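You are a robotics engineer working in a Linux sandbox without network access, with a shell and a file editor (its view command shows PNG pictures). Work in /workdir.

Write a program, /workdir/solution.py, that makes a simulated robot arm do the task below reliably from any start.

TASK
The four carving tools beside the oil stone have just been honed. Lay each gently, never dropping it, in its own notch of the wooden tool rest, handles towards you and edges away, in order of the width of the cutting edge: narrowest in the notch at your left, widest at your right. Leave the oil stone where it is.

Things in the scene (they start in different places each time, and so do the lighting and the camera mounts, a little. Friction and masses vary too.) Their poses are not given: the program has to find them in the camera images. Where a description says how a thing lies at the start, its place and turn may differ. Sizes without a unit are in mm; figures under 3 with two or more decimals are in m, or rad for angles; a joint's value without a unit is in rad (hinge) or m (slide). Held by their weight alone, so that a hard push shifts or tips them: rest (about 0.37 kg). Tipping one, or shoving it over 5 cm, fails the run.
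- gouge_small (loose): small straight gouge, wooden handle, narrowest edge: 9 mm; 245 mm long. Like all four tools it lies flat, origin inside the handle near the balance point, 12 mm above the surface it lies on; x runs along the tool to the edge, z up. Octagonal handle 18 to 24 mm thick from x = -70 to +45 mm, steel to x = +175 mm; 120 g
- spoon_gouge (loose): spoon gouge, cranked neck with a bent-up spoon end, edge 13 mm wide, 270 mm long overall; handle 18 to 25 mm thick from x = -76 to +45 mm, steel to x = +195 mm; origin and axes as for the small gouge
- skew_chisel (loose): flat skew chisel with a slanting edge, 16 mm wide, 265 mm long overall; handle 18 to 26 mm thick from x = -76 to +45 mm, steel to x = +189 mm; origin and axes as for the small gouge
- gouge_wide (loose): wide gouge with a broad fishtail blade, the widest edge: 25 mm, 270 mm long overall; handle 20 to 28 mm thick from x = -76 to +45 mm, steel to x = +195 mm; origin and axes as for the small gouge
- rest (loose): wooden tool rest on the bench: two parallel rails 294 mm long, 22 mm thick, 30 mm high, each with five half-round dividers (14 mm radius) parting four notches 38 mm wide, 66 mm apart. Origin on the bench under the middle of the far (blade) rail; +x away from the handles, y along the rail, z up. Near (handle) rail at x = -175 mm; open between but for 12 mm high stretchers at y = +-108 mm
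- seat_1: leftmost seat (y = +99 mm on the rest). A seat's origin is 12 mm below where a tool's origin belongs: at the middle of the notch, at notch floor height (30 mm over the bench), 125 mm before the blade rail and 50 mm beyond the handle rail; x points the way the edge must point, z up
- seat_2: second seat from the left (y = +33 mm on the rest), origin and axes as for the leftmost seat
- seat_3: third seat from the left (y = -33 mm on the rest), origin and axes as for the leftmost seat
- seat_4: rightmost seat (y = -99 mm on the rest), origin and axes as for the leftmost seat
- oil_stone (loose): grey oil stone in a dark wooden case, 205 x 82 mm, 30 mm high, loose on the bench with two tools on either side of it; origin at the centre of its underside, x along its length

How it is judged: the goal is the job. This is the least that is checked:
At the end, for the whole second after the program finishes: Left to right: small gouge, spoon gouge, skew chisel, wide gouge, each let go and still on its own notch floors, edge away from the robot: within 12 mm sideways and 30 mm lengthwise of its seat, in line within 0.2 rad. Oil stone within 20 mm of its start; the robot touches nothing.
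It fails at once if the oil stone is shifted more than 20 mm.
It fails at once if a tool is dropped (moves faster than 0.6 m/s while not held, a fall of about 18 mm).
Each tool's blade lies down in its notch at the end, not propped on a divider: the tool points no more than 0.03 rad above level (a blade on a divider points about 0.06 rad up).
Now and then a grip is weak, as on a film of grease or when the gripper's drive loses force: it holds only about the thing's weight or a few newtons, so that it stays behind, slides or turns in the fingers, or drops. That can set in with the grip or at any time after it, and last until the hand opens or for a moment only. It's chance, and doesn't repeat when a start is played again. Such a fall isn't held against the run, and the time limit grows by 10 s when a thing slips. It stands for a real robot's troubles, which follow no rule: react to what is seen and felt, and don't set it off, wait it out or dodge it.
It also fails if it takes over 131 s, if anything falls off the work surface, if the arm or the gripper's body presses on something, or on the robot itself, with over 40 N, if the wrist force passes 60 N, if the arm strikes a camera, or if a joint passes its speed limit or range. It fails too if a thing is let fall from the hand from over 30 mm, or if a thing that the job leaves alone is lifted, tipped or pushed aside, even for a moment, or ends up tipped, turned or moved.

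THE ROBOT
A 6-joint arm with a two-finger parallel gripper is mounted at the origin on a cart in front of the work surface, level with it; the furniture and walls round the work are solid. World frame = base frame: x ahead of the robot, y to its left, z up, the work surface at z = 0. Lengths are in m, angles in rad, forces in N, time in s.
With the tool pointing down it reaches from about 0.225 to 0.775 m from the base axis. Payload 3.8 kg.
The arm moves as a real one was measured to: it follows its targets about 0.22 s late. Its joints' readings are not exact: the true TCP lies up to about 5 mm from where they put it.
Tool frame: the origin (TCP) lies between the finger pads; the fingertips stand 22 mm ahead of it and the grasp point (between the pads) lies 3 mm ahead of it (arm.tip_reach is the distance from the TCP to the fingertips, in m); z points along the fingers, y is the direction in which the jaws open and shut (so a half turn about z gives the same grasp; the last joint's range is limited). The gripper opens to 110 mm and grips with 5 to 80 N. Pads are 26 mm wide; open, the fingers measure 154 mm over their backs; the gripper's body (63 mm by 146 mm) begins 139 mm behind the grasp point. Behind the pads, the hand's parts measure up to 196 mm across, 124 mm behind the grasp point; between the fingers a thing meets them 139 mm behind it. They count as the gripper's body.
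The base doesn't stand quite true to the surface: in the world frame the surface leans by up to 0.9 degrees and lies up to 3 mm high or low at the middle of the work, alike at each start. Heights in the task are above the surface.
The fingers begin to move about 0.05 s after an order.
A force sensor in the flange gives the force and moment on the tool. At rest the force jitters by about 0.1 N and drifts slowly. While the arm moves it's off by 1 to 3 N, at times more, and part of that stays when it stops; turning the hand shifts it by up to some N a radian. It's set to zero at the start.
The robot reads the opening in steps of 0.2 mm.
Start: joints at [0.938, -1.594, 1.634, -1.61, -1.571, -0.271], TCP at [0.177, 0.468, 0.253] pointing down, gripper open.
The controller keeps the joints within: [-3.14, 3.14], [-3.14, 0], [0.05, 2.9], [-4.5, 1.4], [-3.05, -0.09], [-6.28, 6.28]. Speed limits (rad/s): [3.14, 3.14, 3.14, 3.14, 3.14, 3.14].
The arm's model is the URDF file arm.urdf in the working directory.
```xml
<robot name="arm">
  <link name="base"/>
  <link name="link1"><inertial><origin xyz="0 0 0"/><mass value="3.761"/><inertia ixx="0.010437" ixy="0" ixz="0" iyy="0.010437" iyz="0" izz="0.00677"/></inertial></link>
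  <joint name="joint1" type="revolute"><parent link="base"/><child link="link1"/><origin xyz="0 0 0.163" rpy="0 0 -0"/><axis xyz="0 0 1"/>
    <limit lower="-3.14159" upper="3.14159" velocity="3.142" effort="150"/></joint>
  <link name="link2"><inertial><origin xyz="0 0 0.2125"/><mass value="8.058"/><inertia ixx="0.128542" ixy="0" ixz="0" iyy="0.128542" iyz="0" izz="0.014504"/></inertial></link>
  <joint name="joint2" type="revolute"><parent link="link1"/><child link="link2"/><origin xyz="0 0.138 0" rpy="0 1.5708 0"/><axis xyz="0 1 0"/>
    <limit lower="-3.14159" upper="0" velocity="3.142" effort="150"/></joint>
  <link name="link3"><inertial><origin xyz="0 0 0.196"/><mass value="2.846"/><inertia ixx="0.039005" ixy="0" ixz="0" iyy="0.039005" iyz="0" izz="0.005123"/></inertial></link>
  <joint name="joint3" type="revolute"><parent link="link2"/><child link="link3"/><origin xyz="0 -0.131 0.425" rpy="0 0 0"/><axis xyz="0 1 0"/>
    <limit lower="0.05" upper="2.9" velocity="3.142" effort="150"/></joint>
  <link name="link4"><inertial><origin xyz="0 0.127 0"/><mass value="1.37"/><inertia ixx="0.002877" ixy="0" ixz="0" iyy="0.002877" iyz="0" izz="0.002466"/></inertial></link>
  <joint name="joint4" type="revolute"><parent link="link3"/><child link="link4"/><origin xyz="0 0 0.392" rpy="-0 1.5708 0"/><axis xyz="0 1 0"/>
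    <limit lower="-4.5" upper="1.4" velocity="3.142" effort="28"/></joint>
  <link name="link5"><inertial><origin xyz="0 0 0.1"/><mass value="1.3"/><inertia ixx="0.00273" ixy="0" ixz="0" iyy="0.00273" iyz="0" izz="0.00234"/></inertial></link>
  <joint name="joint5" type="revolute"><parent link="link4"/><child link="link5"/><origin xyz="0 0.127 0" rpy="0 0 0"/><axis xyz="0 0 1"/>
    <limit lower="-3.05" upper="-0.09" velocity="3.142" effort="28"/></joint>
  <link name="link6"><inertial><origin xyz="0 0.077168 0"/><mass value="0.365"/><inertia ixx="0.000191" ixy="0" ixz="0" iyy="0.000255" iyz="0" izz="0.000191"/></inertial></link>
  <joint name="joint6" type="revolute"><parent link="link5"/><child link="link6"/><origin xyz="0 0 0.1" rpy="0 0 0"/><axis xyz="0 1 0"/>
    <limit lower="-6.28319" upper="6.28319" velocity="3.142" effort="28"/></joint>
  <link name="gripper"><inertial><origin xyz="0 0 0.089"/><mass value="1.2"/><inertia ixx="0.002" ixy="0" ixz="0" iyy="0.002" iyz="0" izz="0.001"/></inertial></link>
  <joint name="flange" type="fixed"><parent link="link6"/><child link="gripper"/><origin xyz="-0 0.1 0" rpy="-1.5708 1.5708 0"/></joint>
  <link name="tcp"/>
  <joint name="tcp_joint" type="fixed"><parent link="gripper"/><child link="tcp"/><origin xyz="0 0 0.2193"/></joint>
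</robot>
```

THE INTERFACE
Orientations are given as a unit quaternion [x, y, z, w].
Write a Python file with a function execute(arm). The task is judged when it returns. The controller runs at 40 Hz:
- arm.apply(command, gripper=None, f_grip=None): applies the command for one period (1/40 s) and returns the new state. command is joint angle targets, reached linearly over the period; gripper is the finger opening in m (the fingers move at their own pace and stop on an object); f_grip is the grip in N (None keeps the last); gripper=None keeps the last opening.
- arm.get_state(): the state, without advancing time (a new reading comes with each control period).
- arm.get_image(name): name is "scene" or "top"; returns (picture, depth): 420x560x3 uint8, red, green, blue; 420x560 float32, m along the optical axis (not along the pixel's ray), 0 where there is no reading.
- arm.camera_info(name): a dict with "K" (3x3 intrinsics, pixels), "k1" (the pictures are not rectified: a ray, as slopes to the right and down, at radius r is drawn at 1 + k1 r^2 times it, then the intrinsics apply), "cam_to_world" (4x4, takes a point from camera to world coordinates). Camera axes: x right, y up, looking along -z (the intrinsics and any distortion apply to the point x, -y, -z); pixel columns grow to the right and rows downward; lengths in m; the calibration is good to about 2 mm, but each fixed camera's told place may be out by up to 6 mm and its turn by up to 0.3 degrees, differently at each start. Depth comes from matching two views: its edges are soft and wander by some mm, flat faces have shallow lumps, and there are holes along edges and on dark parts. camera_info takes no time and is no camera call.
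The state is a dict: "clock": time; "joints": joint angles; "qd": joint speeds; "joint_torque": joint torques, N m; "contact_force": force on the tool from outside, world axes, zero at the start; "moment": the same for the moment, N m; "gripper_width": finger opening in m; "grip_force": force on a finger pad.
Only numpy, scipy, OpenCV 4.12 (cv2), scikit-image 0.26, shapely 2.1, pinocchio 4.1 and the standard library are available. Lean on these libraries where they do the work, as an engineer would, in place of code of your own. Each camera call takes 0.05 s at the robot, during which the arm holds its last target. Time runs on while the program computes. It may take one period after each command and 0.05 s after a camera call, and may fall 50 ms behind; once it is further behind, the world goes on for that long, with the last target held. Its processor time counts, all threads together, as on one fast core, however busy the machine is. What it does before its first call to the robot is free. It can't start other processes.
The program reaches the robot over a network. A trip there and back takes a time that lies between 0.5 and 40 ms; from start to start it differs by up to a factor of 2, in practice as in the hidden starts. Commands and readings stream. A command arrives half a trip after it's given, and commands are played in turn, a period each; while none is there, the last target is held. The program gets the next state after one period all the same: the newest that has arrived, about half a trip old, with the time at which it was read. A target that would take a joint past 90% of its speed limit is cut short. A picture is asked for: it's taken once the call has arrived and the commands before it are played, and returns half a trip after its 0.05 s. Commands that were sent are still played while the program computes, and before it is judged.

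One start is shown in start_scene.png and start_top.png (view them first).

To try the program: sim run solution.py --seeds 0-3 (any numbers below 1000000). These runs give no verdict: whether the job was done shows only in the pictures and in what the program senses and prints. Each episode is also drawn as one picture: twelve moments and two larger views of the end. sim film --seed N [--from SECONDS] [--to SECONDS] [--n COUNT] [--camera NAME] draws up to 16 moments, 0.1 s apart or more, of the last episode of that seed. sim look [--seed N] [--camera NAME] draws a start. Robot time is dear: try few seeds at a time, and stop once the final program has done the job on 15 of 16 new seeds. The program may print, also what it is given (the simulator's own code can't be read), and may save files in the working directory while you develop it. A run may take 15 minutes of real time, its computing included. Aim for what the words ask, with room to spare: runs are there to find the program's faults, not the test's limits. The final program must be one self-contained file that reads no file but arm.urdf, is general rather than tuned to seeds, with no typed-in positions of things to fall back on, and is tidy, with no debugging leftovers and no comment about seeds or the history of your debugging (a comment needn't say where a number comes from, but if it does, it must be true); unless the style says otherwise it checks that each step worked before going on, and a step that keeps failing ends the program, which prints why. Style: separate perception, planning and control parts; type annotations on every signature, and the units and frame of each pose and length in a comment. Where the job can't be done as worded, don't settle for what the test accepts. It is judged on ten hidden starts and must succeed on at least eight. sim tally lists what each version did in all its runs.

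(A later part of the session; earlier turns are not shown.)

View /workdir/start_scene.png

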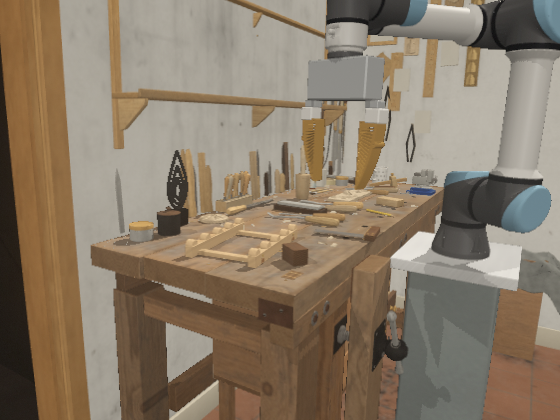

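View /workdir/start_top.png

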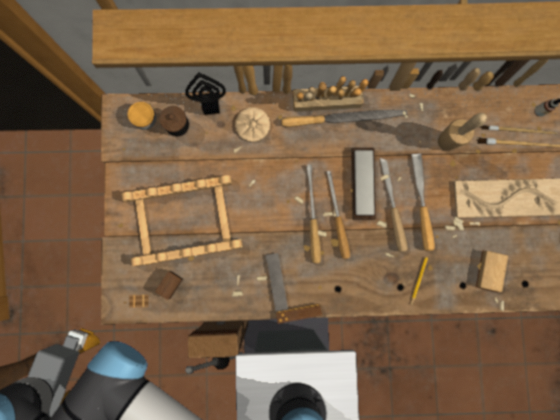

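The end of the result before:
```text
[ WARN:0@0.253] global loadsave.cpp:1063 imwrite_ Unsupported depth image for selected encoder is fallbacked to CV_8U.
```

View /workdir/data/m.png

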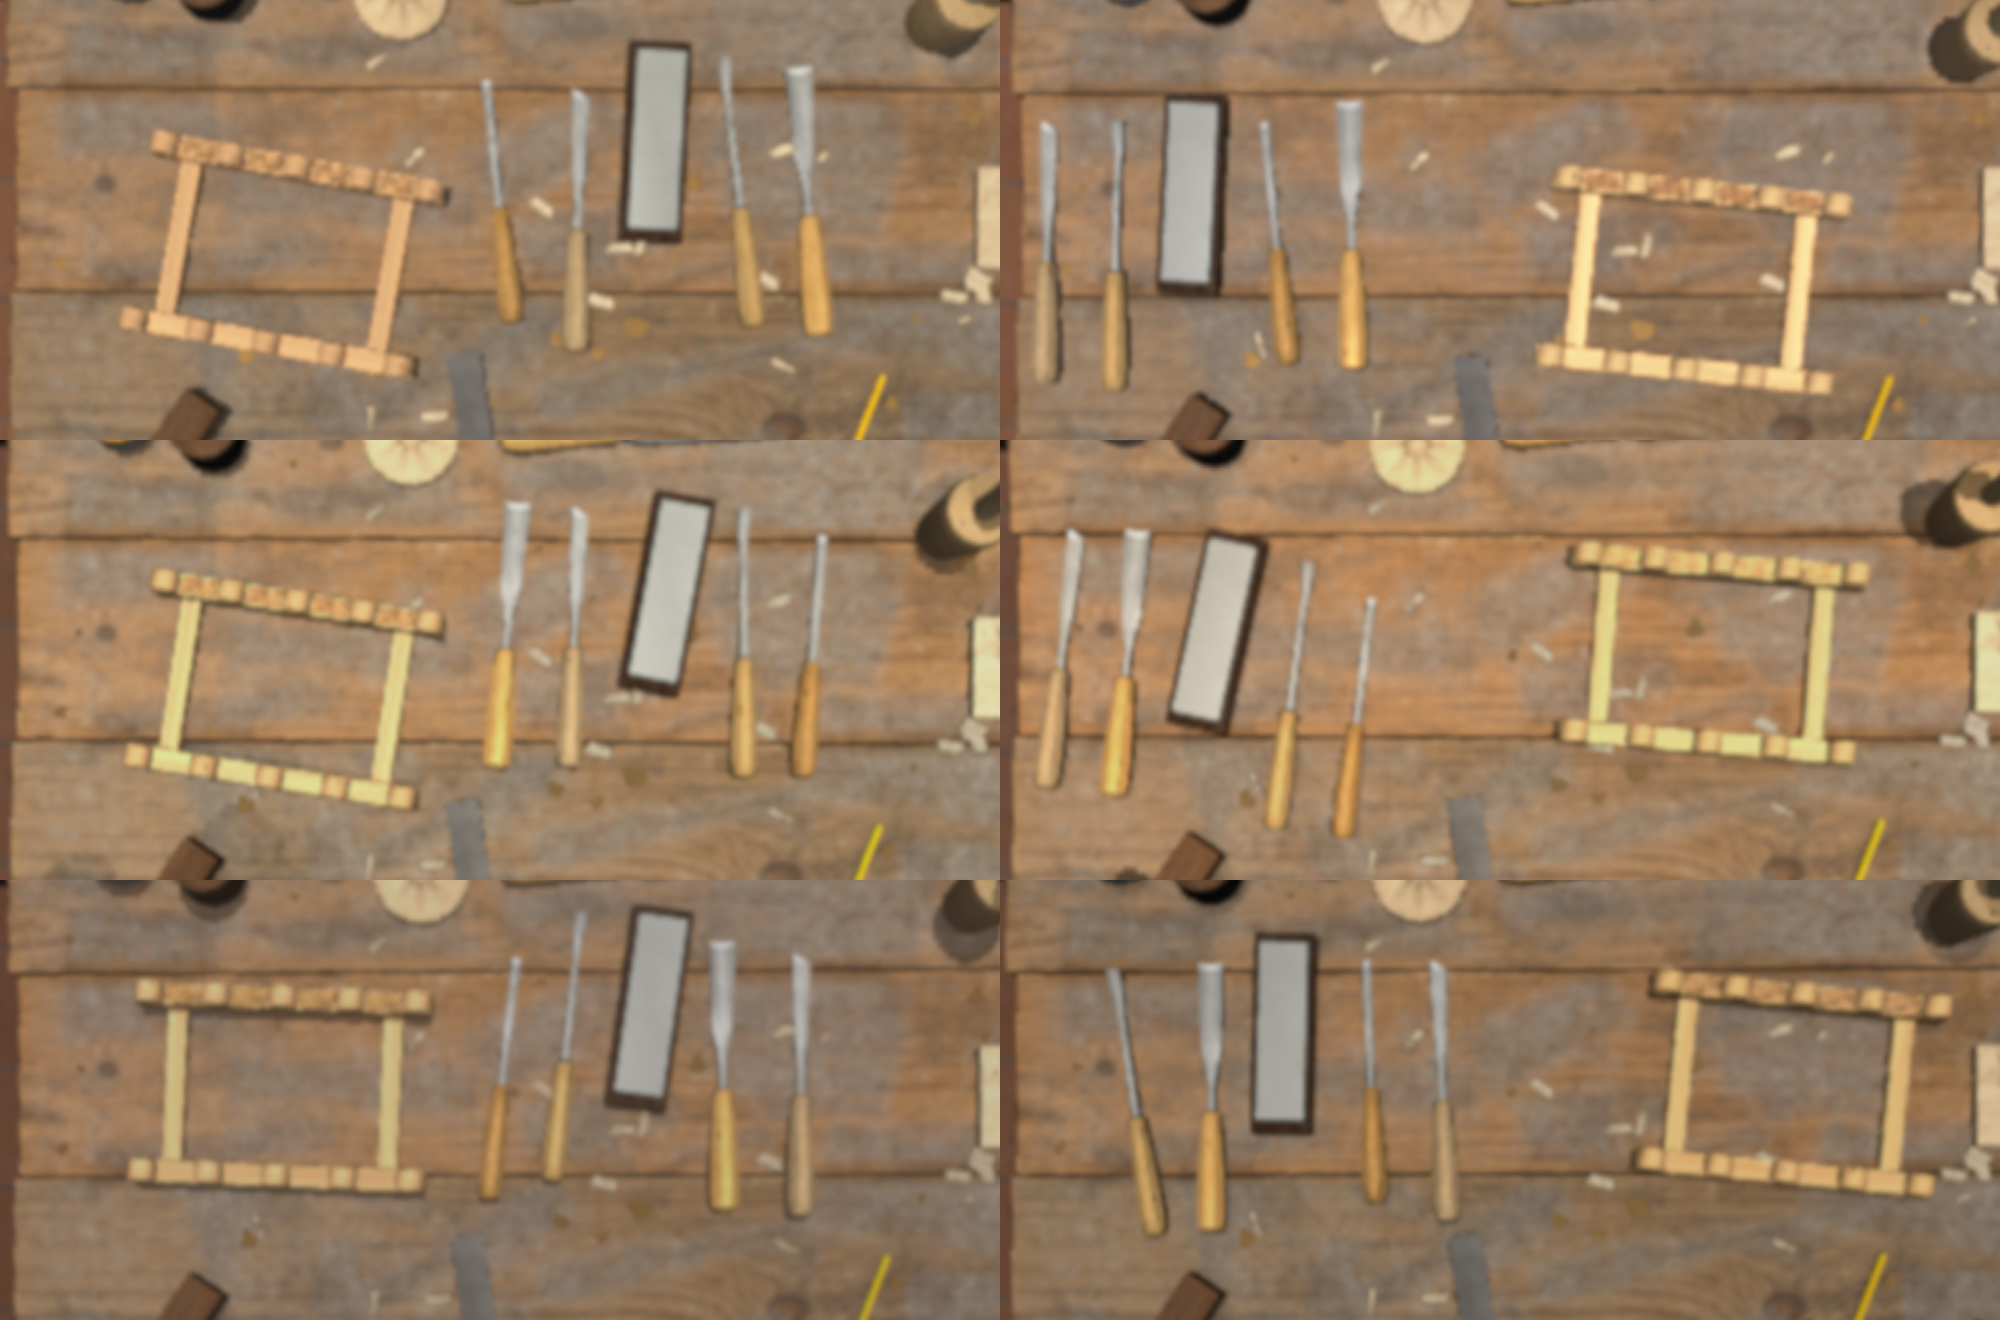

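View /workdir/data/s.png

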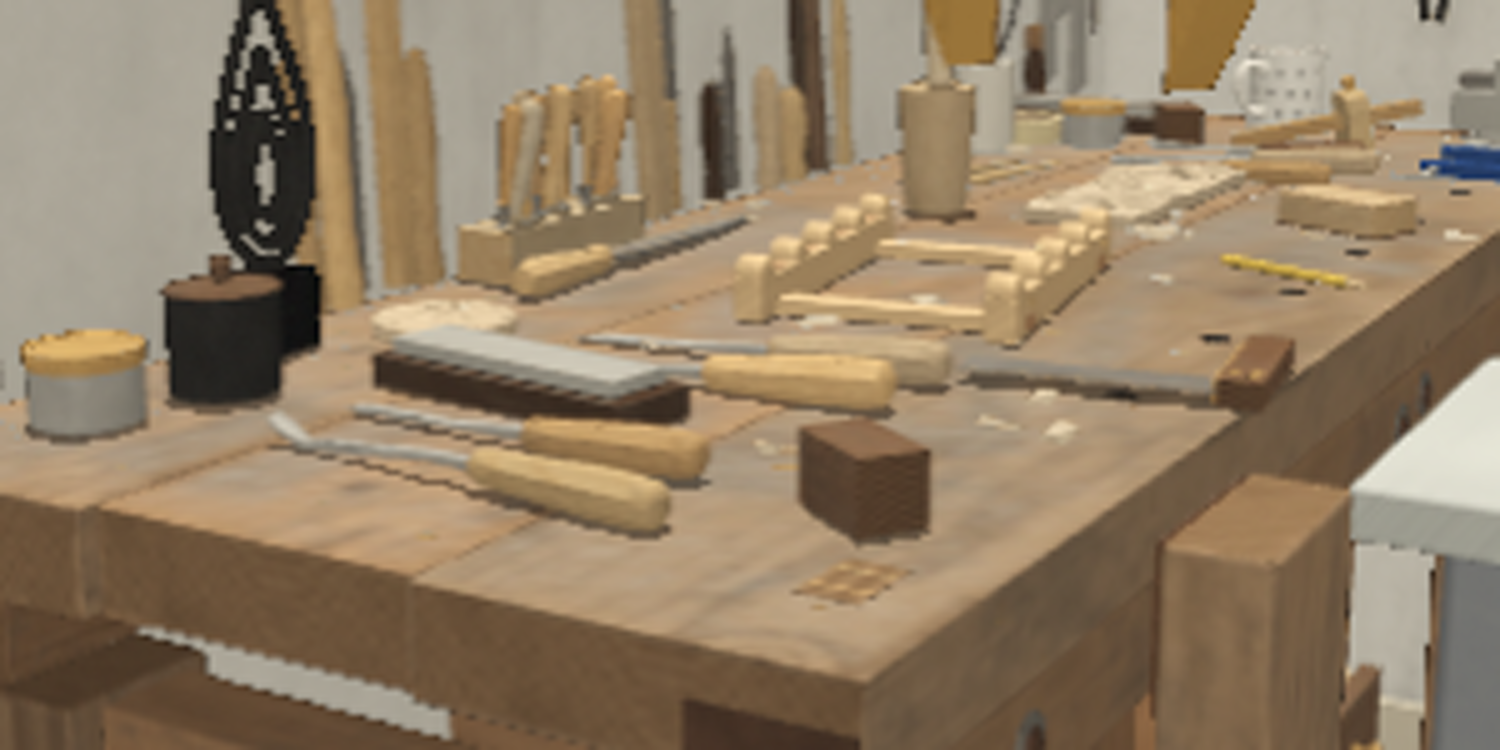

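```bash
cd /workdir; cat > p1.py <<'E'
import pickle,numpy as np,cv2,time,v
from scipy import ndimage as ni
def load(i):
    d=pickle.load(open(v.fs[i],'rb'));info=d['top_info']
    im=np.mean([x[0] for x in d['top']],0).astype('f4')
    D=np.array([x[1] for x in d['top']]);n=(D>0).sum(0);dep=D.sum(0)/np.maximum(n,1)
    P=v.cloud(dep,info);r=np.hypot(P[...,0],P[...,1])
    m=(n>0)&(r>0.3)&(r<0.75)&(P[...,0]>0.27)&(abs(P[...,2])<0.03)
    Q=P[m];A=np.c_[Q[:,:2],np.ones(len(Q))];k=np.ones(len(Q),bool)
    for t in (.01,.005,.003,.003,.003):
        c=np.linalg.lstsq(A[k],Q[k,2],rcond=None)[0];k=abs(A@c-Q[:,2])<t
    H=(P[...,2]-P[...,:2]@c[:2]-c[2]).astype('f4');H[n==0]=0
    print(i,c[:2],c@[.5,.05,1])
    return im,H,info,c
S=[]
for i in range(8):
    im,H,info,c=load(i)
    z=c@[.5,.05,1]+.012
    o=v.ortho(im,info,z);h=v.ortho(H,info,z)
    lab,n=ni.label(ni.gaussian_filter(h,2)>0.012)
    for k in range(1,n+1):
        p=np.argwhere(lab==k)
        if not 1200<len(p)<3500: continue
        m=p.mean(0);u,s,vt=np.linalg.svd(p-m,full_matrices=False);a=vt[0]*-np.sign(vt[0][0])
        if abs(a[0])<.9 or not 300<m[0]<470 or s[0]/s[1]<3.5: continue
        U,V=np.mgrid[230:-80:-1,-30:31]
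        mx=(m[1]+U*a[1]-V*a[0]).astype('f4');my=(m[0]+U*a[0]+V*a[1]).astype('f4')
        s=cv2.remap(o,mx,my,1);hh=cv2.remap(h,mx,my,1)
        ch=(s[...,2]-s[...,0])/(s[...,2]+s[...,0])
        g=lambda a:np.repeat(a[...,None],3,2)
        S.append(np.vstack([s[...,::-1],g(s[...,2]),g((ch+.5)*450),g(hh*8000+30)]))
print(len(S));cv2.imwrite('data/s.png',np.hstack(S).clip(0,255).astype('u1'))
E
python3 p1.py
```

View /workdir/data/s.png

```text
0 [ 8.95776455e-05 -5.33922157e-03] -0.00022940148995340934
1 [ 0.00202815 -0.00961763] 0.0006877045497836923
2 [ 0.00344206 -0.00755555] 0.0036220303534972714
3 [-0.00098677 -0.01382257] 0.0022723068291075044
4 [-0.00113396 -0.00935743] -0.004779818948536374
5 [ 0.00168047 -0.00940769] -0.00176576649267717
6 [ 0.00330382 -0.01179639] 0.004904164326100826
7 [ 0.0062438  -0.00841059] 0.0015643006212003143
32
```

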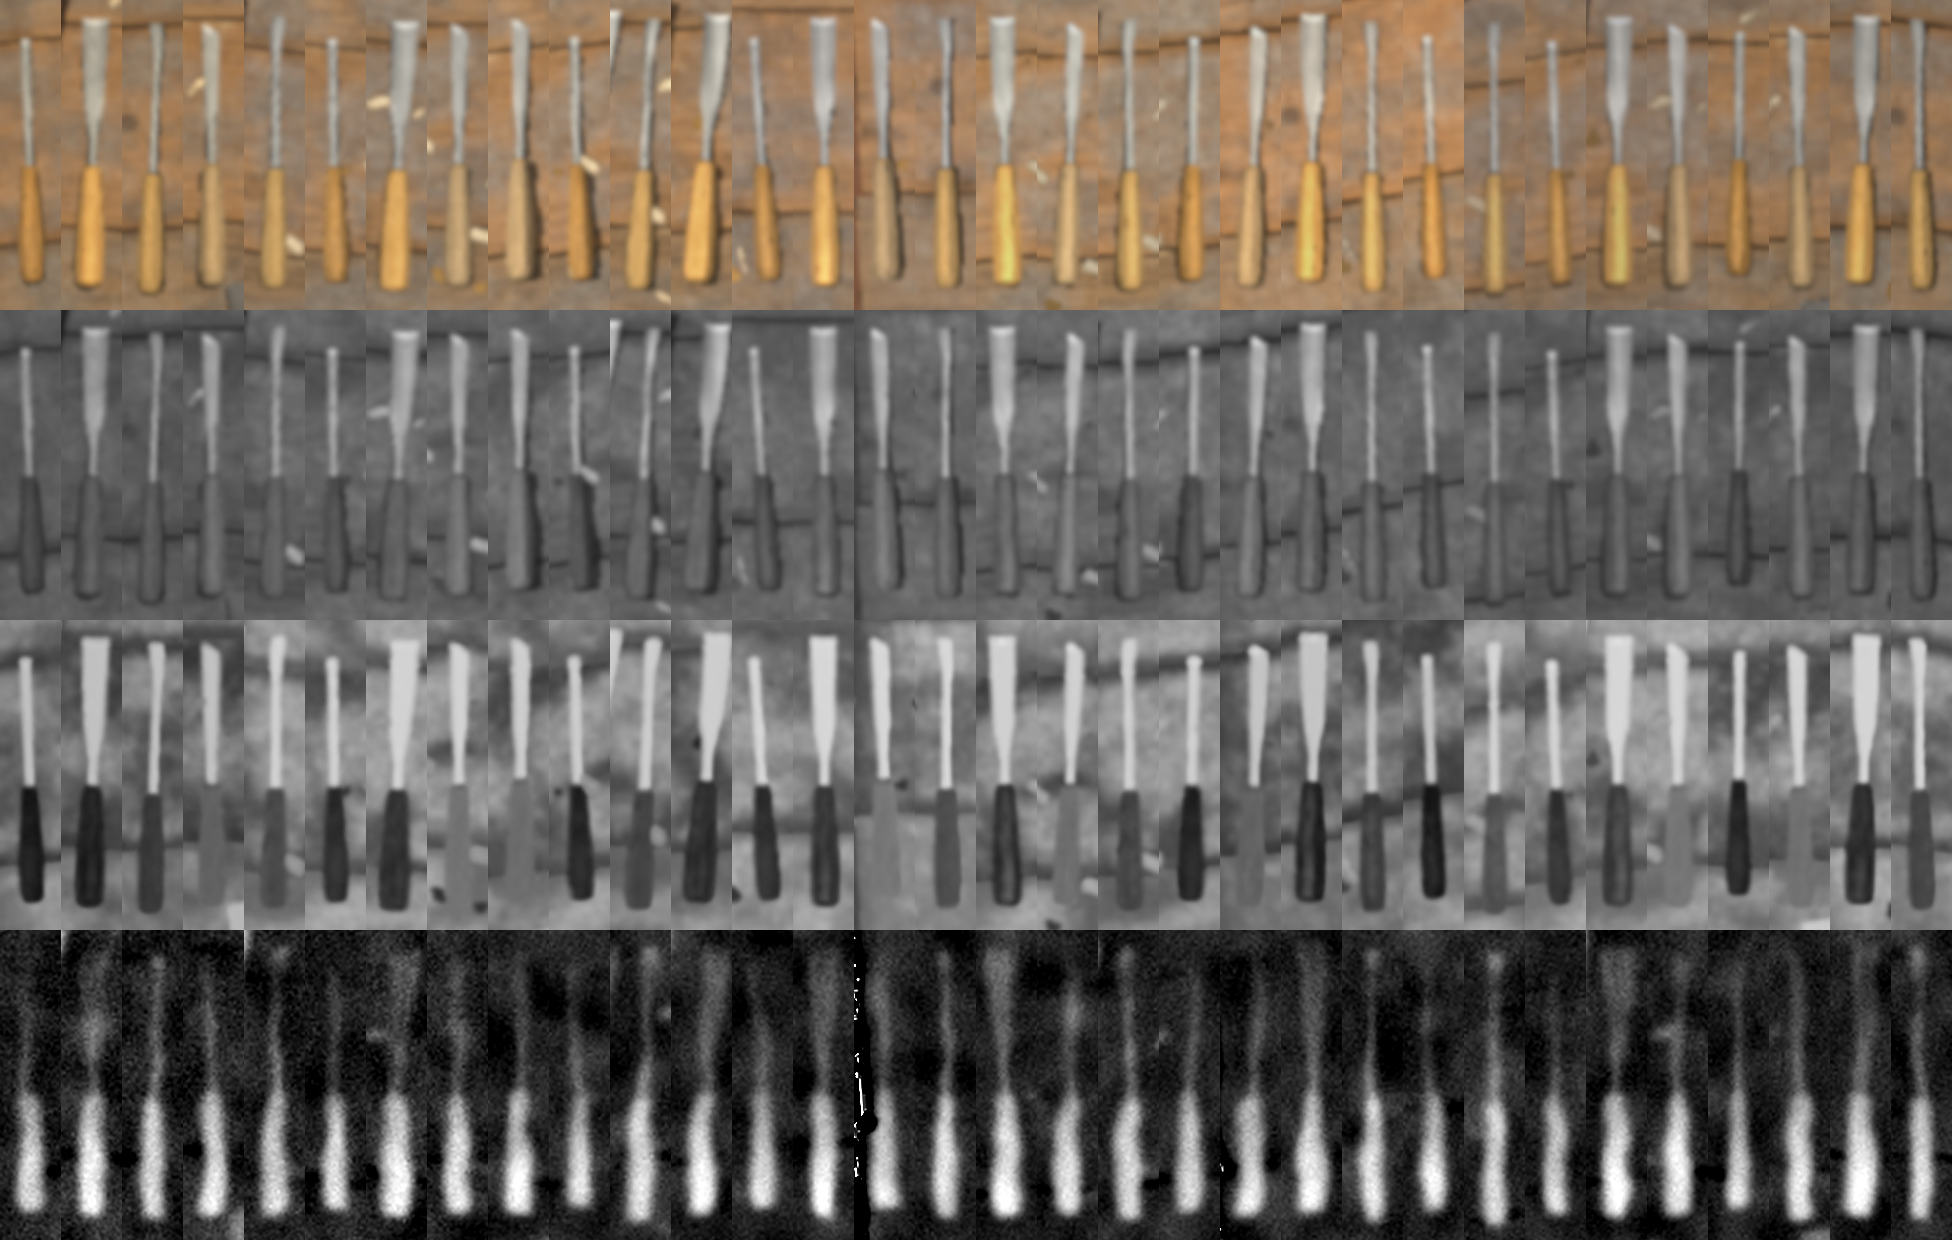

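```bash
cd /workdir; cat > part_head.py <<'E'
"""Lay four carving tools in their notches of the tool rest, narrowest edge at the left.

Lengths are in m, angles in rad, forces in N, times in s. The frames are:
  seen frame   the world frame as the top camera's (slightly wrong) calibration tells it;
  robot frame  the world frame as the joint readings tell it;
  tool frame   origin in a carving tool's handle, x towards the edge;
  rest frame   origin under the middle of the blade rail, x away from the handles.
A "height" is measured up from the bench top. A "yaw" turns about z, from x towards y.
"""
from __future__ import annotations

from dataclasses import dataclass, replace
from typing import Any, Callable

import cv2
import numpy as np
import pinocchio as pin
from scipy import ndimage, optimize
from scipy.spatial.transform import Rotation

cv2.setNumThreads(1)
Array = np.ndarray


class TaskError(Exception):
    """A step failed and the job cannot go on."""


@dataclass(frozen=True)
class ToolKind:
    name: str
    edge_width: float  # m
    tip_x: float  # m, tool frame: where the steel ends
    seat_y: float  # m, rest frame: middle of its notch


KINDS = (
    ToolKind("small gouge", 0.009, 0.175, 0.099),
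    ToolKind("spoon gouge", 0.013, 0.195, 0.033),
    ToolKind("skew chisel", 0.016, 0.189, -0.033),
    ToolKind("wide gouge", 0.025, 0.195, -0.099),
)
FERRULE_X = 0.045  # m, tool frame: where the handle ends and the steel begins
BUTT_X = -0.076  # m, tool frame
AXIS_HEIGHT = 0.012  # m, of a tool's origin over what it lies on
SEAT_X = -0.125  # m, rest frame
RAIL_X = (0.0, -0.175)  # m, rest frame
RAIL_HEIGHT = 0.030  # m
DIVIDER_RADIUS = 0.014  # m
NOTCH_PITCH = 0.066  # m
REACH = (0.225, 0.775)  # m from the base axis, hand pointing down


def heading(yaw: float) -> Array:
    """Unit vector (x, y) at the given yaw, rad."""
    return np.array([np.cos(yaw), np.sin(yaw)])


def wrap(angle: float) -> float:
    """The same angle within +-pi, rad."""
    return (angle + np.pi) % (2 * np.pi) - np.pi


@dataclass(frozen=True)
class Pose2:
    """A thing's place on the bench, seen frame."""
    xy: Array  # m
    yaw: float  # rad

    def to_world(self, x: Any, y: Any) -> Array:
        """Points (x, y) of the thing's own frame, m -> (..., 2) in the seen frame, m."""
        x, y = np.broadcast_arrays(x, y)
        return self.xy + x[..., None] * heading(self.yaw) + y[..., None] * heading(self.yaw + np.pi / 2)

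    def to_local(self, xy: Array) -> Array:
        """Points (..., 2) of the seen frame, m -> the thing's own frame, m."""
        return (xy - self.xy) @ np.column_stack([heading(self.yaw), heading(self.yaw + np.pi / 2)])

    def moved(self, dx: float, dy: float, dyaw: float = 0.0) -> Pose2:
        """This pose shifted by (dx, dy), m in its own frame, and turned by dyaw, rad."""
        return Pose2(self.to_world(dx, dy), wrap(self.yaw + dyaw))


E
cat > part_perc.py <<'E'
# ------------------------------------------------------------------ perception

class Camera:
    """Pinhole camera with radial distortion."""

    def __init__(self, info: dict[str, Any]) -> None:
        self.matrix = np.array(info["K"], float)
        self.k1 = float(info["k1"])
        to_world = np.array(info["cam_to_world"], float)
        self.origin = to_world[:3, 3]  # m, seen frame
        self.axes = to_world[:3, :3] * [1, -1, -1]  # columns: right, down, ahead
        pixels = np.mgrid[:420, :560][::-1].reshape(2, -1).T.astype(float)
        slopes = cv2.undistortPoints(pixels[:, None], self.matrix, np.array([self.k1, 0, 0, 0]))
        self.rays = cv2.convertPointsToHomogeneous(slopes).reshape(420, 560, 3) @ self.axes.T

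    def project(self, points: Array) -> Array:
        """Points (..., 3), m in the seen frame -> pixels (..., 2) as (column, row)."""
        local = (points - self.origin) @ self.axes
        slopes = local[..., :2] / local[..., 2:]
        slopes = slopes * (1 + self.k1 * (slopes ** 2).sum(-1, keepdims=True))
        return (slopes * np.diag(self.matrix)[:2] + self.matrix[:2, 2]).astype(np.float32)


class View:
    """The mean of a few top pictures, read off at given places and heights over the bench."""

    def __init__(self, camera: Camera, frames: list[tuple[Array, Array]], bench: Array | None = None) -> None:
        """bench: the plane z = a x + b y + c as (a, b, c), m in the seen frame; fitted if None."""
        self.camera = camera
        self.colour = np.mean([picture for picture, _ in frames], axis=0, dtype=np.float32)
        depths = np.array([depth for _, depth in frames])
        count = (depths > 0).sum(0)
        depth = depths.sum(0) / np.maximum(count, 1)
        nearest = ndimage.distance_transform_edt(count == 0, return_distances=False, return_indices=True)
        self.points = camera.origin + camera.rays * depth[tuple(nearest)][..., None]  # m, seen frame
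        self.bench = self._fit_bench() if bench is None else bench
        self.height = np.maximum(self.points[..., 2] - self.bench_z(self.points[..., :2]), -0.003).astype(np.float32)
        # Steel is bright and grey; wood, however light, is short of blue.
        self.steel = 2 * self.colour[..., 2] - self.colour[..., 0]

    def _fit_bench(self) -> Array:
        """The bench plane (a, b, c) within the arm's reach, m in the seen frame."""
        points = self.points[::2, ::2].reshape(-1, 3)
        radius = np.hypot(points[:, 0], points[:, 1])
        points = points[(points[:, 0] > REACH[0]) & (radius < REACH[1])]
        design = np.column_stack([points[:, :2], np.ones(len(points))])
        plane = np.zeros(3)
        for band in (0.025, 0.01, 0.005, 0.003, 0.003):
            near = np.abs(design @ plane - points[:, 2]) < band
            if near.sum() < 500:
                raise TaskError("the bench top is not to be seen")
            plane = np.linalg.lstsq(design[near], points[near, 2], rcond=None)[0]
        return plane

    def bench_z(self, xy: Array) -> Array:
        """z of the bench top at (..., 2), m in the seen frame."""
        return xy @ self.bench[:2] + self.bench[2]

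    def sample(self, image: Array, xy: Array, height: Any) -> Array:
        """The image's values at a grid (rows, columns, 2) of places, m in the seen frame, at a height, m."""
        pixels = self.camera.project(np.dstack([xy, self.bench_z(xy) + height]))
        return cv2.remap(image, pixels, None, cv2.INTER_LINEAR, borderMode=cv2.BORDER_REPLICATE)


@dataclass(frozen=True)
class SeenTool:
    pose: Pose2  # of the tool's origin
    height: float  # m, of the tool's origin
    tip_x: float  # m, tool frame
    blade_width: float  # m, near the edge


CELL = 0.003  # m, of the maps that are searched
SEARCH_CELLS = 420  # along each side of those maps, enough to span the reach


def search_grid(yaw: float) -> Array:
    """A square grid (n, n, 2) over the arm's reach, m in the seen frame; rows advance along yaw, rad."""
    steps = (np.arange(SEARCH_CELLS) - SEARCH_CELLS / 2) * CELL
    return Pose2(np.array([np.mean(REACH), 0.0]), yaw).to_world(steps[:, None], steps[None, :])


def turned(plan: Array, yaw: float) -> Array:
    """A map over search_grid(0), resampled over search_grid(yaw)."""
    middle = (SEARCH_CELLS / 2, SEARCH_CELLS / 2)
    return cv2.warpAffine(plan, cv2.getRotationMatrix2D(middle, -np.degrees(yaw), 1.0), plan.shape)


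def cell_pose(row: float, column: float, yaw: float) -> Pose2:
    """The pose of a cell of search_grid(yaw)."""
    middle = Pose2(np.array([np.mean(REACH), 0.0]), yaw)
    return middle.moved((row - SEARCH_CELLS / 2) * CELL, (column - SEARCH_CELLS / 2) * CELL)


def rest_height(local: Array) -> Array:
    """Height of the rest, m, at points (..., 2), m in the rest frame."""
    x, y = local[..., 0], local[..., 1]
    on_rail = (np.minimum(np.abs(x - RAIL_X[0]), np.abs(x - RAIL_X[1])) < 0.011) & (np.abs(y) < 0.147)
    on_stretcher = (np.abs(np.abs(y) - 0.108) < 0.010) & (x < RAIL_X[0]) & (x > RAIL_X[1])
    from_divider = y - NOTCH_PITCH * np.round(y / NOTCH_PITCH)
    divider = np.sqrt(np.maximum(DIVIDER_RADIUS ** 2 - from_divider ** 2, 0))
    return np.where(on_rail, RAIL_HEIGHT + divider, 0.012 * on_stretcher).astype(np.float32)


def find_rest(view: View) -> Pose2:
    """The pose of the empty rest, by matching its shape to the heights."""
    plan = np.clip(view.sample(view.height, search_grid(0.0), RAIL_HEIGHT), 0, 0.05)
    rows, columns = np.mgrid[-70:13, -58:59]
    template = cv2.GaussianBlur(rest_height(np.dstack([rows, columns]) * CELL), (0, 0), 1.5)
    matches = []
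    for yaw in np.arange(-0.8, 0.81, 0.05):
        scores = cv2.matchTemplate(turned(plan, yaw), template, cv2.TM_CCOEFF_NORMED)
        _, score, _, (column, row) = cv2.minMaxLoc(scores)
        matches.append((score, cell_pose(row + 70, column + 58, yaw)))
    score, pose = max(matches, key=lambda match: match[0])
    if score < 0.6:
        raise TaskError("the tool rest is not to be seen")
    return refine_rest(view, refine_rest(view, pose))


def refine_rest(view: View, pose: Pose2) -> Pose2:
    """Draw the rest at a rough pose as the camera would see it, and fit that drawing to the heights."""
    x, y = np.mgrid[-0.205:0.030:0.001, -0.175:0.175:0.001]
    local = np.dstack([x, y])
    rise = view.camera.origin[2] - view.bench_z(pose.xy) - RAIL_HEIGHT
    slope = (pose.to_local(view.camera.origin[:2]) - local) / rise
    drawing = np.zeros(x.shape, np.float32)
    for level in np.arange(0.001, 0.045, 0.002):
        drawing[rest_height(local + slope * (level - RAIL_HEIGHT)) >= level] = level + 0.001
    drawing = cv2.GaussianBlur(drawing, (0, 0), 4.5)[::2, ::2]
    x, y = x[::2, ::2], y[::2, ::2]

    def misfit(p: Array) -> Array:
        """p: shift (m, m) and turn (rad) in the rest frame, gain, and height offset (m)."""
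        seen = view.sample(view.height, pose.moved(*p[:3]).to_world(x, y), RAIL_HEIGHT)
        return (seen - p[3] * drawing - p[4]).ravel()

    def slopes(p: Array) -> Array:
        """Central differences of misfit, over steps wide enough to bridge the pixels."""
        steps = np.diag([0.001, 0.001, 0.007, 0.1, 0.001])
        return np.column_stack([(misfit(p + s) - misfit(p - s)) / (2 * s.sum()) for s in steps])

    fit = optimize.least_squares(misfit, [0, 0, 0, 1, 0], slopes, loss="cauchy", f_scale=0.004,
                                 x_scale=[0.001, 0.001, 0.007, 0.1, 0.001], max_nfev=8)
    return pose.moved(*fit.x[:3])


def ridge(plan: Array, cells: int) -> Array:
    """How far each cell stands above the higher of the two that many columns to either side."""
    return plan - np.maximum(np.roll(plan, cells, 1), np.roll(plan, -cells, 1))


def mean_along(plan: Array, start: float, end: float) -> Array:
    """For each cell, the mean from start to end (m) ahead of it along the rows."""
    length = round((end - start) / CELL) | 1
    return np.roll(cv2.blur(plan, (1, length)), -round((start + end) / 2 / CELL), 0)


def tool_candidates(view: View) -> list[Pose2]:
    """Rough poses, best first, of whatever looks like a raised wooden handle with a steel blade ahead."""
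    grid = search_grid(0.0)
    heights = cv2.GaussianBlur(view.sample(view.height, grid, 0.025), (0, 0), 1.0)
    steel = view.sample(view.steel, grid, 0.025)
    best = np.zeros_like(heights)
    best_yaw = np.zeros_like(heights)
    for yaw in np.arange(0, np.pi, np.pi / 45):
        h, s = turned(heights, yaw), turned(steel, yaw)
        handle = np.clip(ridge(h, 7) / 0.012, 0, 1)
        blade = np.clip(ridge(s, 6) / 50, 0, 1)
        for sign in (1, -1):
            shaft = mean_along(blade, *sorted((sign * FERRULE_X, sign * 0.17)))
            grip = mean_along(handle * (1 - blade), *sorted((sign * -0.07, sign * FERRULE_X)))
            score = turned(shaft * grip, -yaw)
            best_yaw[score > best] = yaw if sign > 0 else yaw - np.pi
            best = np.maximum(best, score)
    radius = np.hypot(grid[..., 0], grid[..., 1])
    peaks = (best == ndimage.maximum_filter(best, 9)) & (best > 0.2) & (radius > REACH[0]) & (radius < REACH[1])
    order = np.argsort(-best[peaks])[:16]
    return [Pose2(xy, float(yaw)) for xy, yaw in zip(grid[peaks][order], best_yaw[peaks][order])]


def blade_line(view: View, pose: Pose2, height: float, span: tuple[float, float]) -> tuple[Pose2, float]:
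    """Centre a rough pose on the steel seen over span (m along the tool) at a height, m.

    Returns the better pose and the share of the span over which steel lies on its line.
    """
    x, y = np.arange(*span, 0.002), np.arange(-0.035, 0.0351, 0.0005)
    strip = view.sample(view.steel, pose.to_world(x[:, None], y[None, :]), height)
    strip = np.maximum(strip - np.percentile(strip, 40, axis=1, keepdims=True), 0)
    middles = np.full(len(x), np.nan)
    for i, row in enumerate(strip):
        peak = np.argmax(row * (np.abs(y) < 0.014))
        runs, _ = ndimage.label(row > 0.6 * row[peak])
        run = y[runs == runs[peak]]
        if row[peak] > 25 and np.ptp(run) < 0.032:
            middles[i] = run.mean()
    found = np.isfinite(middles)
    if found.sum() < 8:
        return pose, 0.0
    x, middles = x[found], middles[found]
    slope, _, _, _ = stats.theilslopes(middles, x)
    offset = np.median(middles - slope * x)
    on_line = np.abs(middles - slope * x - offset) < 0.002
    return pose.moved(0, offset, np.arctan(slope)), on_line.sum() / len(found)


def measure_tool(view: View, pose: Pose2) -> SeenTool | None:
    """Refine a rough pose and measure the blade; None if it is no carving tool."""
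    handle = pose.to_world(np.arange(-0.05, 0.03, 0.003)[:, None], np.arange(-0.012, 0.0121, 0.003)[None, :])
    top = np.median(view.sample(view.height, handle, 0.025).max(axis=1))
    height = max(AXIS_HEIGHT, top - 0.010)
    x = np.arange(0.0, 0.25, 0.001)
    for _ in range(2):
        pose, share = blade_line(view, pose, height - 0.003, (0.055, 0.17))
        along = view.sample(view.steel, pose.to_world(x[:, None], np.array([[-0.001, 0.001]])), height).mean(1)
        step = ndimage.gaussian_filter1d(along, 2.5, order=1)
        pose = pose.moved(x[np.argmax(step[:90])] - FERRULE_X, 0)
    y = np.arange(-0.025, 0.0251, 0.0005)
    strip = view.sample(view.steel, pose.to_world(x[:, None], y[None, :]), height - 0.003)
    along = strip[:, np.abs(y) < 0.003].mean(1)
    tip_x = x[155 + np.argmin(ndimage.gaussian_filter1d(along, 2.5, order=1)[155:215])]
    across = np.median(strip[(x > tip_x - 0.04) & (x < tip_x - 0.01)], axis=0)
    beside = np.median(across[np.abs(y) > 0.019])
    width = 0.0005 * np.sum(across[np.abs(y) < 0.019] > (across[np.abs(y) < 0.008].max() + beside) / 2)
    beyond = np.median(along[(x > tip_x + 0.008) & (x < tip_x + 0.025)])
    ends = np.median(along[(x > tip_x - 0.04) & (x < tip_x - 0.005)]) - beyond > 20
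    if share < 0.5 or not ends:
        return None
    return SeenTool(pose, height, tip_x, width)


def find_tools(view: View) -> list[SeenTool]:
    """Every carving tool that lies within reach."""
    tools: list[SeenTool] = []
    for rough in tool_candidates(view):
        tool = measure_tool(view, rough)
        if tool and all(np.linalg.norm(tool.pose.xy - other.pose.xy) > 0.015 for other in tools):
            tools.append(tool)
    return tools


E
sed -i 's/from scipy import ndimage, optimize/from scipy import ndimage, optimize, stats/' part_head.py
cat part_head.py part_perc.py > perc.py
cat > t1.py <<'E'
import pickle,time,v,cv2,numpy as np
from perc import *
L=[]
for f in v.fs:
    d=pickle.load(open(f,'rb'));cam=Camera(d['top_info']);t=time.time()
    vw=View(cam,d['top'][:4]);t1=time.time();r=find_rest(vw);t2=time.time();T=find_tools(vw);t3=time.time()
    print(f,np.round([t1-t,t2-t1,t3-t2],2),r,len(tool_candidates(vw)))
    for t in sorted(T,key=lambda t:t.blade_width):print('  ',t.pose.xy.round(4),round(t.pose.yaw,3),round(t.height,4),round(t.tip_x,3),round(t.blade_width,4))
    x,y=np.mgrid[0.03:-0.205:-0.0005,0.175:-0.175:-0.0005]
    o=vw.sample(vw.colour,r.to_world(x,y),0.03)[...,::-1].astype('u1').copy()
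    h=rest_height(np.dstack([x,y]))
    o[cv2.Canny(((h>0.02)*100+(h>0.0301)*100).astype('u1'),50,100)>0]=(255,0,0)
    L.append(o)
cv2.imwrite('data/s.png',np.vstack([np.hstack(L[i:i+3]) for i in (0,3,5)]))
E
python3 t1.py
```

View /workdir/data/s.png

```text
data/g0_926.pkl [0.03 0.41 0.41] Pose2(xy=array([ 0.62454581, -0.14150914]), yaw=np.float64(0.16720212490395125)) 13
   [0.503  0.3268] -0.048 0.013 0.173 0.009
   [0.4806 0.404 ] -0.095 0.0135 0.196 0.01
   [0.484  0.0958] 0.018 0.0126 0.182 0.017
   [ 0.2164 -0.0777] 1.574 0.012 0.211 0.018
   [0.4878 0.1618] 0.06 0.0163 0.192 0.0245
data/g1_925.pkl [0.02 0.43 0.38] Pose2(xy=array([0.60090216, 0.22120766]), yaw=np.float64(-0.18019366882121757)) 10
   [0.5178 0.0166] 0.102 0.0136 0.174 0.0105
   [ 0.5186 -0.2259] 0.124 0.012 0.196 0.012
   [ 0.4966 -0.0564] -0.018 0.0139 0.183 0.0165
   [ 0.5101 -0.2892] 0.059 0.0157 0.193 0.0245
data/g2_969.pkl [0.03 0.51 0.46] Pose2(xy=array([0.6217711 , 0.28014964]), yaw=np.float64(-0.14827920545525375)) 12
   [ 0.49   -0.2333] -0.024 0.0129 0.196 0.01
   [ 0.5209 -0.0035] -0.135 0.0125 0.173 0.011
   [0.4544 0.2116] 1.45 0.026 0.203 0.011
   [0.4541 0.1605] 1.488 0.0219 0.174 0.0115
   [0.6494 0.271 ] 1.482 0.0228 0.192 0.0135
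   [0.5287 0.0666] -0.14 0.012 0.183 0.0175
   [ 0.504  -0.1653] -0.174 0.0133 0.193 0.0235
   [0.4718 0.3777] -1.651 0.0226 0.173 0.024
   [0.4628 0.0652] -2.994 0.0154 0.197 0.0315
data/g3_982.pkl [0.02 0.36 0.36] Pose2(xy=array([ 0.57719449, -0.17748905]), yaw=np.float64(-0.09984814682561671)) 8
   [0.477  0.2397] 0.101 0.012 0.174 0.0095
   [0.454  0.4081] -0.03 0.015 0.196 0.01
   [0.465  0.4769] -0.024 0.012 0.182 0.018
   [0.476  0.1684] 0.015 0.0132 0.194 0.024
data/g4_995.pkl [0.02 0.42 0.48] Pose2(xy=array([0.60716544, 0.22193691]), yaw=np.float64(-0.16444874143825183)) 16
   [ 0.5037 -0.2893] -0.084 0.012 0.173 0.0095
   [ 0.508  -0.2256] 0.01 0.0125 0.196 0.0115
   [0.6404 0.269 ] 1.475 0.0248 0.193 0.014
   [ 0.52   -0.0515] -0.049 0.0122 0.183 0.017
   [0.518  0.0187] -0.088 0.0139 0.192 0.0235
data/g5_1008.pkl [0.02 0.43 0.43] Pose2(xy=array([ 0.64218872, -0.19753393]), yaw=np.float64(-0.07907398023311485)) 11
   [0.4552 0.2382] -0.14 0.015 0.196 0.01
   [0.4419 0.17  ] -0.123 0.0131 0.174 0.011
   [ 0.4613 -0.2831] 1.5 0.0224 0.214 0.0155
   [0.4995 0.4682] -0.123 0.012 0.182 0.0175
   [ 0.6585 -0.1657] -1.613 0.0241 0.192 0.0175
   [0.4892 0.3991] -0.075 0.0137 0.193 0.0235
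data/g6_1021.pkl [0.02 0.36 0.35] Pose2(xy=array([0.64924004, 0.23433186]), yaw=np.float64(-0.03885413007669314)) 4
   [ 0.5442 -0.0392] -0.107 0.013 0.195 0.01
   [0.5206 0.0242] -0.117 0.012 0.173 0.01
   [ 0.51   -0.2777] -0.003 0.0163 0.181 0.017
   [ 0.515  -0.2009] 0.0 0.0141 0.193 0.0235
data/g7_1034.pkl [0.02 0.38 0.37] Pose2(xy=array([ 0.65176731, -0.27584555]), yaw=np.float64(-0.09158347983914217)) 9
   [0.4885 0.3784] 0.146 0.0131 0.196 0.0095
   [0.518  0.1477] 0.039 0.012 0.173 0.0095
   [ 0.6667 -0.2431] -1.612 0.0242 0.186 0.0135
   [0.505  0.0766] 0.033 0.0139 0.182 0.0165
   [0.495  0.3088] 0.005 0.014 0.192 0.0225
```

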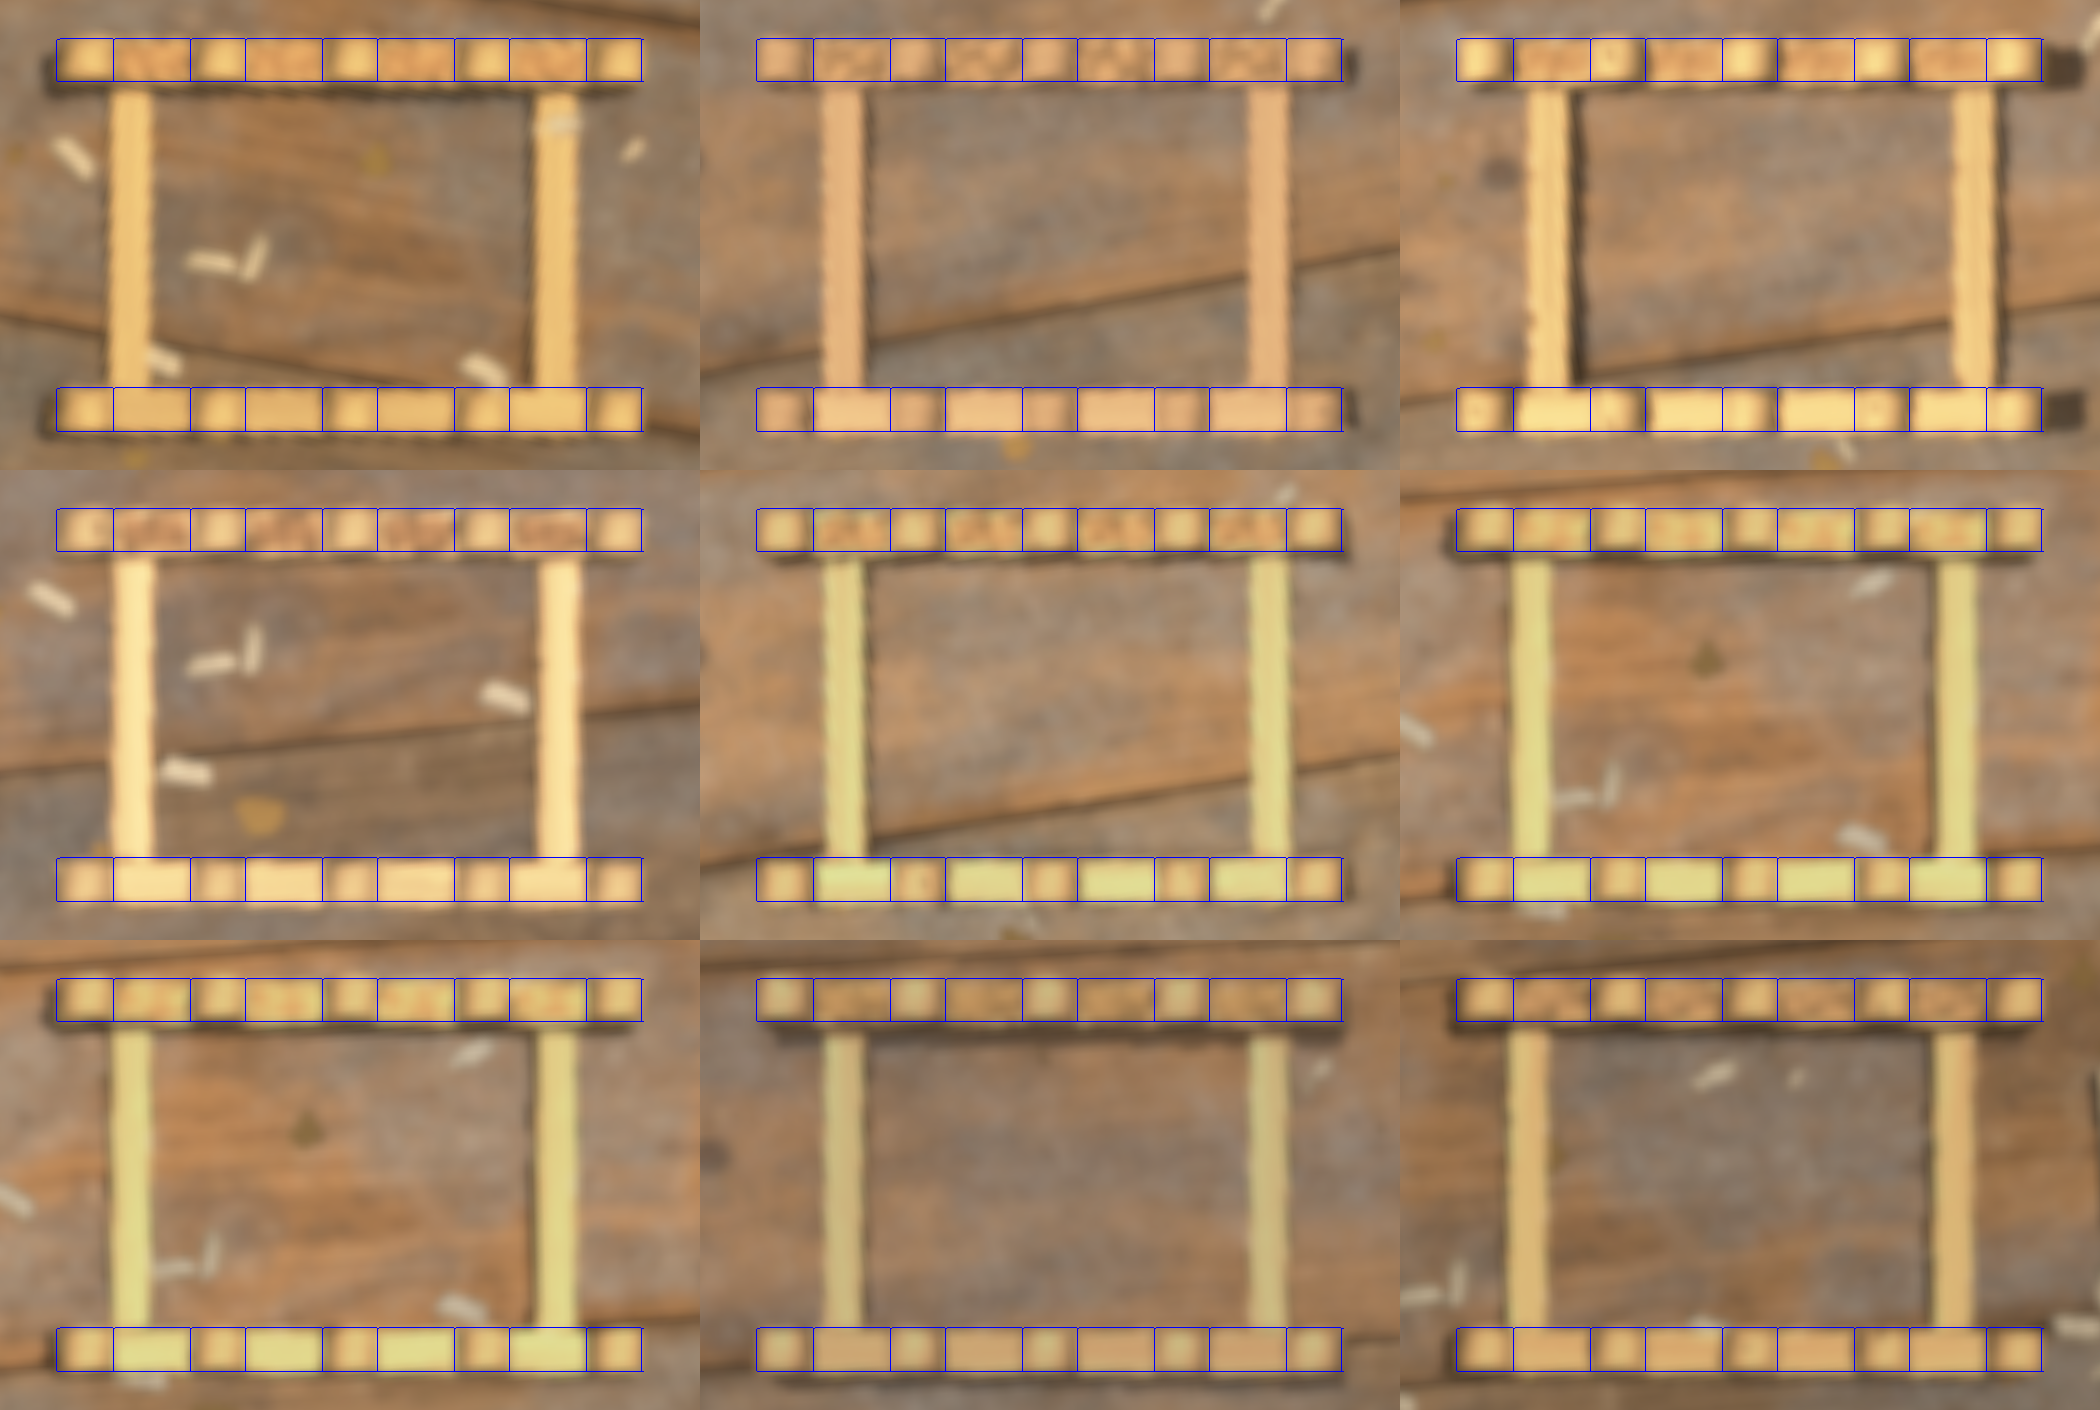

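```bash
cd /workdir; cat > exp1_tail.py <<'E'
import pickle
DT=0.025
class R:
    def __init__(s,arm):
        s.arm=arm;s.m=pin.buildModelFromUrdf("arm.urdf");s.d=s.m.createData();s.f=s.m.getFrameId("tcp")
        s.st=arm.get_state();s.q=np.array(s.st['joints']);s.log=[];s.tag=''
    def fk(s,q):
        pin.framesForwardKinematics(s.m,s.d,q);return s.d.oMf[s.f].copy()
    def ik(s,T):
        q=s.q.copy()
        for _ in range(20):
            e=pin.log6(s.fk(q).actInv(T)).vector
            if np.linalg.norm(e)<1e-6:break
            q=q+np.linalg.solve(pin.computeFrameJacobian(s.m,s.d,q,s.f),e)
        return q
    def step(s,g=None,f=None):
        s.st=s.arm.apply(s.q,g,f);s.log.append((s.tag,s.fk(s.q).translation.copy(),s.fk(np.array(s.st['joints'])).translation.copy(),s.st))
    def wait(s,t,g=None,f=None):
        for _ in range(round(t/DT)):s.step(g,f)
    def move(s,p,yaw,tilt=0,T=1.5):
        A=s.fk(s.q);Rm=ori(yaw,tilt);w=pin.log3(A.rotation.T@Rm);n=round(T/DT)
        for i in range(1,n+1):
            u=i/n;u=u**3*(10-15*u+6*u*u)
            s.q=s.ik(pin.SE3(A.rotation@pin.exp3(w*u),A.translation+(np.array(p)-A.translation)*u));s.step()
    def down(s,v,thr,dist):
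        A=s.fk(s.q);f0=s.st['contact_force'][2]
        for i in range(int(dist/v/DT)):
            A.translation[2]-=v*DT;s.q=s.ik(A);s.step()
            if s.st['contact_force'][2]-f0>thr:break
        return s.fk(np.array(s.st['joints'])).translation.copy()
def ori(yaw,tilt=0):
    return Rotation.from_euler('ZYX',[yaw+FLIP,-tilt*np.cos(FLIP),np.pi]).as_matrix()
FLIP=0
def execute(arm):
    global FLIP
    r=R(arm);print(r.fk(r.q))
    FLIP=0 if r.fk(r.q).rotation[0,0]>0 else np.pi
    info=arm.camera_info('top');cam=Camera(info);I={}
    def snap(n):
        r.wait(.4);I[n]=dict(top=[arm.get_image('top') for _ in range(3)],scene=arm.get_image('scene'),T=r.fk(np.array(r.st['joints'])).homogeneous)
    snap('start');vw=View(cam,I['start']['top']);rest=find_rest(vw);T=[t for t in find_tools(vw) if abs(t.pose.yaw)<.4]
    r.move([.45,.35,.12],0,T=2);snap('v1')
    r.move([.45,-.2,.12],0,T=2);snap('v2')
    r.move([.45,-.2,.1],0,.6);snap('t1')
    r.tag='close';r.wait(1.2,0.05);snap('t2');r.tag=''
    r.move([.45,.2,.1],0,.6,T=2);snap('t3')
    r.move([.45,.2,.1],0,.9);snap('t4')
    r.move([.28,0.05,.15],0);snap('park')
    t=max(T,key=lambda t:t.pose.xy[1]);p=t.pose.xy;y=t.pose.yaw
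    r.move([*p,.1],y,T=2);r.wait(.3,0.056);r.move([*p,.036],y);snap('pre')
    r.tag='touch';c=r.down(.01,3,.03);r.wait(.5);print(c,vw.bench_z(p))
    r.tag='up';r.move(c+[0,0,.002],y,T=.3);r.wait(.3)
    r.tag='grip';r.wait(1.2,0.0,25);r.tag='lift';r.move([*p,.09],y);snap('held')
    s=rest.moved(SEAT_X,0.033);r.tag='carry'
    r.move([*s.xy,.09],s.yaw,T=2.5);snap('over')
    r.move([*s.xy,.072],s.yaw,T=.8);snap('low')
    r.tag='set';c=r.down(.01,5,.03);r.wait(.5);print(c,vw.bench_z(s.xy));snap('set')
    r.tag='open';r.wait(1,.045);r.tag='';r.move([*s.xy,.13],s.yaw);r.move([.28,0.05,.15],0);snap('end')
    pickle.dump((I,r.log,info,arm.camera_info('scene')),open('data/e1.pkl','wb'))
E
cat perc.py exp1_tail.py > exp1.py; sim run exp1.py --seeds 1; ls pics
```

```text
seed 1: stopped at 41.76 s: the program stopped with an error, or used up its computing time (41.76 s, 0.92 s of it while the program computed)
  peaks (forces smoothed over 0.04 s; joint_speed as a share of its limit): {'wrist_N': 24.53, 'joint_speed': 0.81}
  printed:
    Traceback (most recent call last):
      File "/workdir/exp1.py", line 383, in execute
        pickle.dump((I,r.log,info,arm.camera_info('scene')),open('data/e1.pkl','wb'))
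        ~~~~~~~~~~~^^^^^^^^^^^^^^^^^^^^^^^^^^^^^^^^^^^^^^^^^^^^^^^^^^^^^^^^^^^^^^^^^^
    OSError: [Errno 27] File too large
      R =
       -0.353969    -0.935257 -1.23217e-05
       -0.935257     0.353969  3.26533e-06
     1.30758e-06  1.26798e-05           -1
      p = 0.176967  0.46764 0.253095
    
    [0.48062934 0.40389589 0.01738036] -0.002113981011911026
    [ 0.49572164 -0.12937545  0.05333675] 0.0007539756906325596
seed 1 drawn, picture: /workdir/pics/film_9_1.png
1 run
film_9_1.png
```

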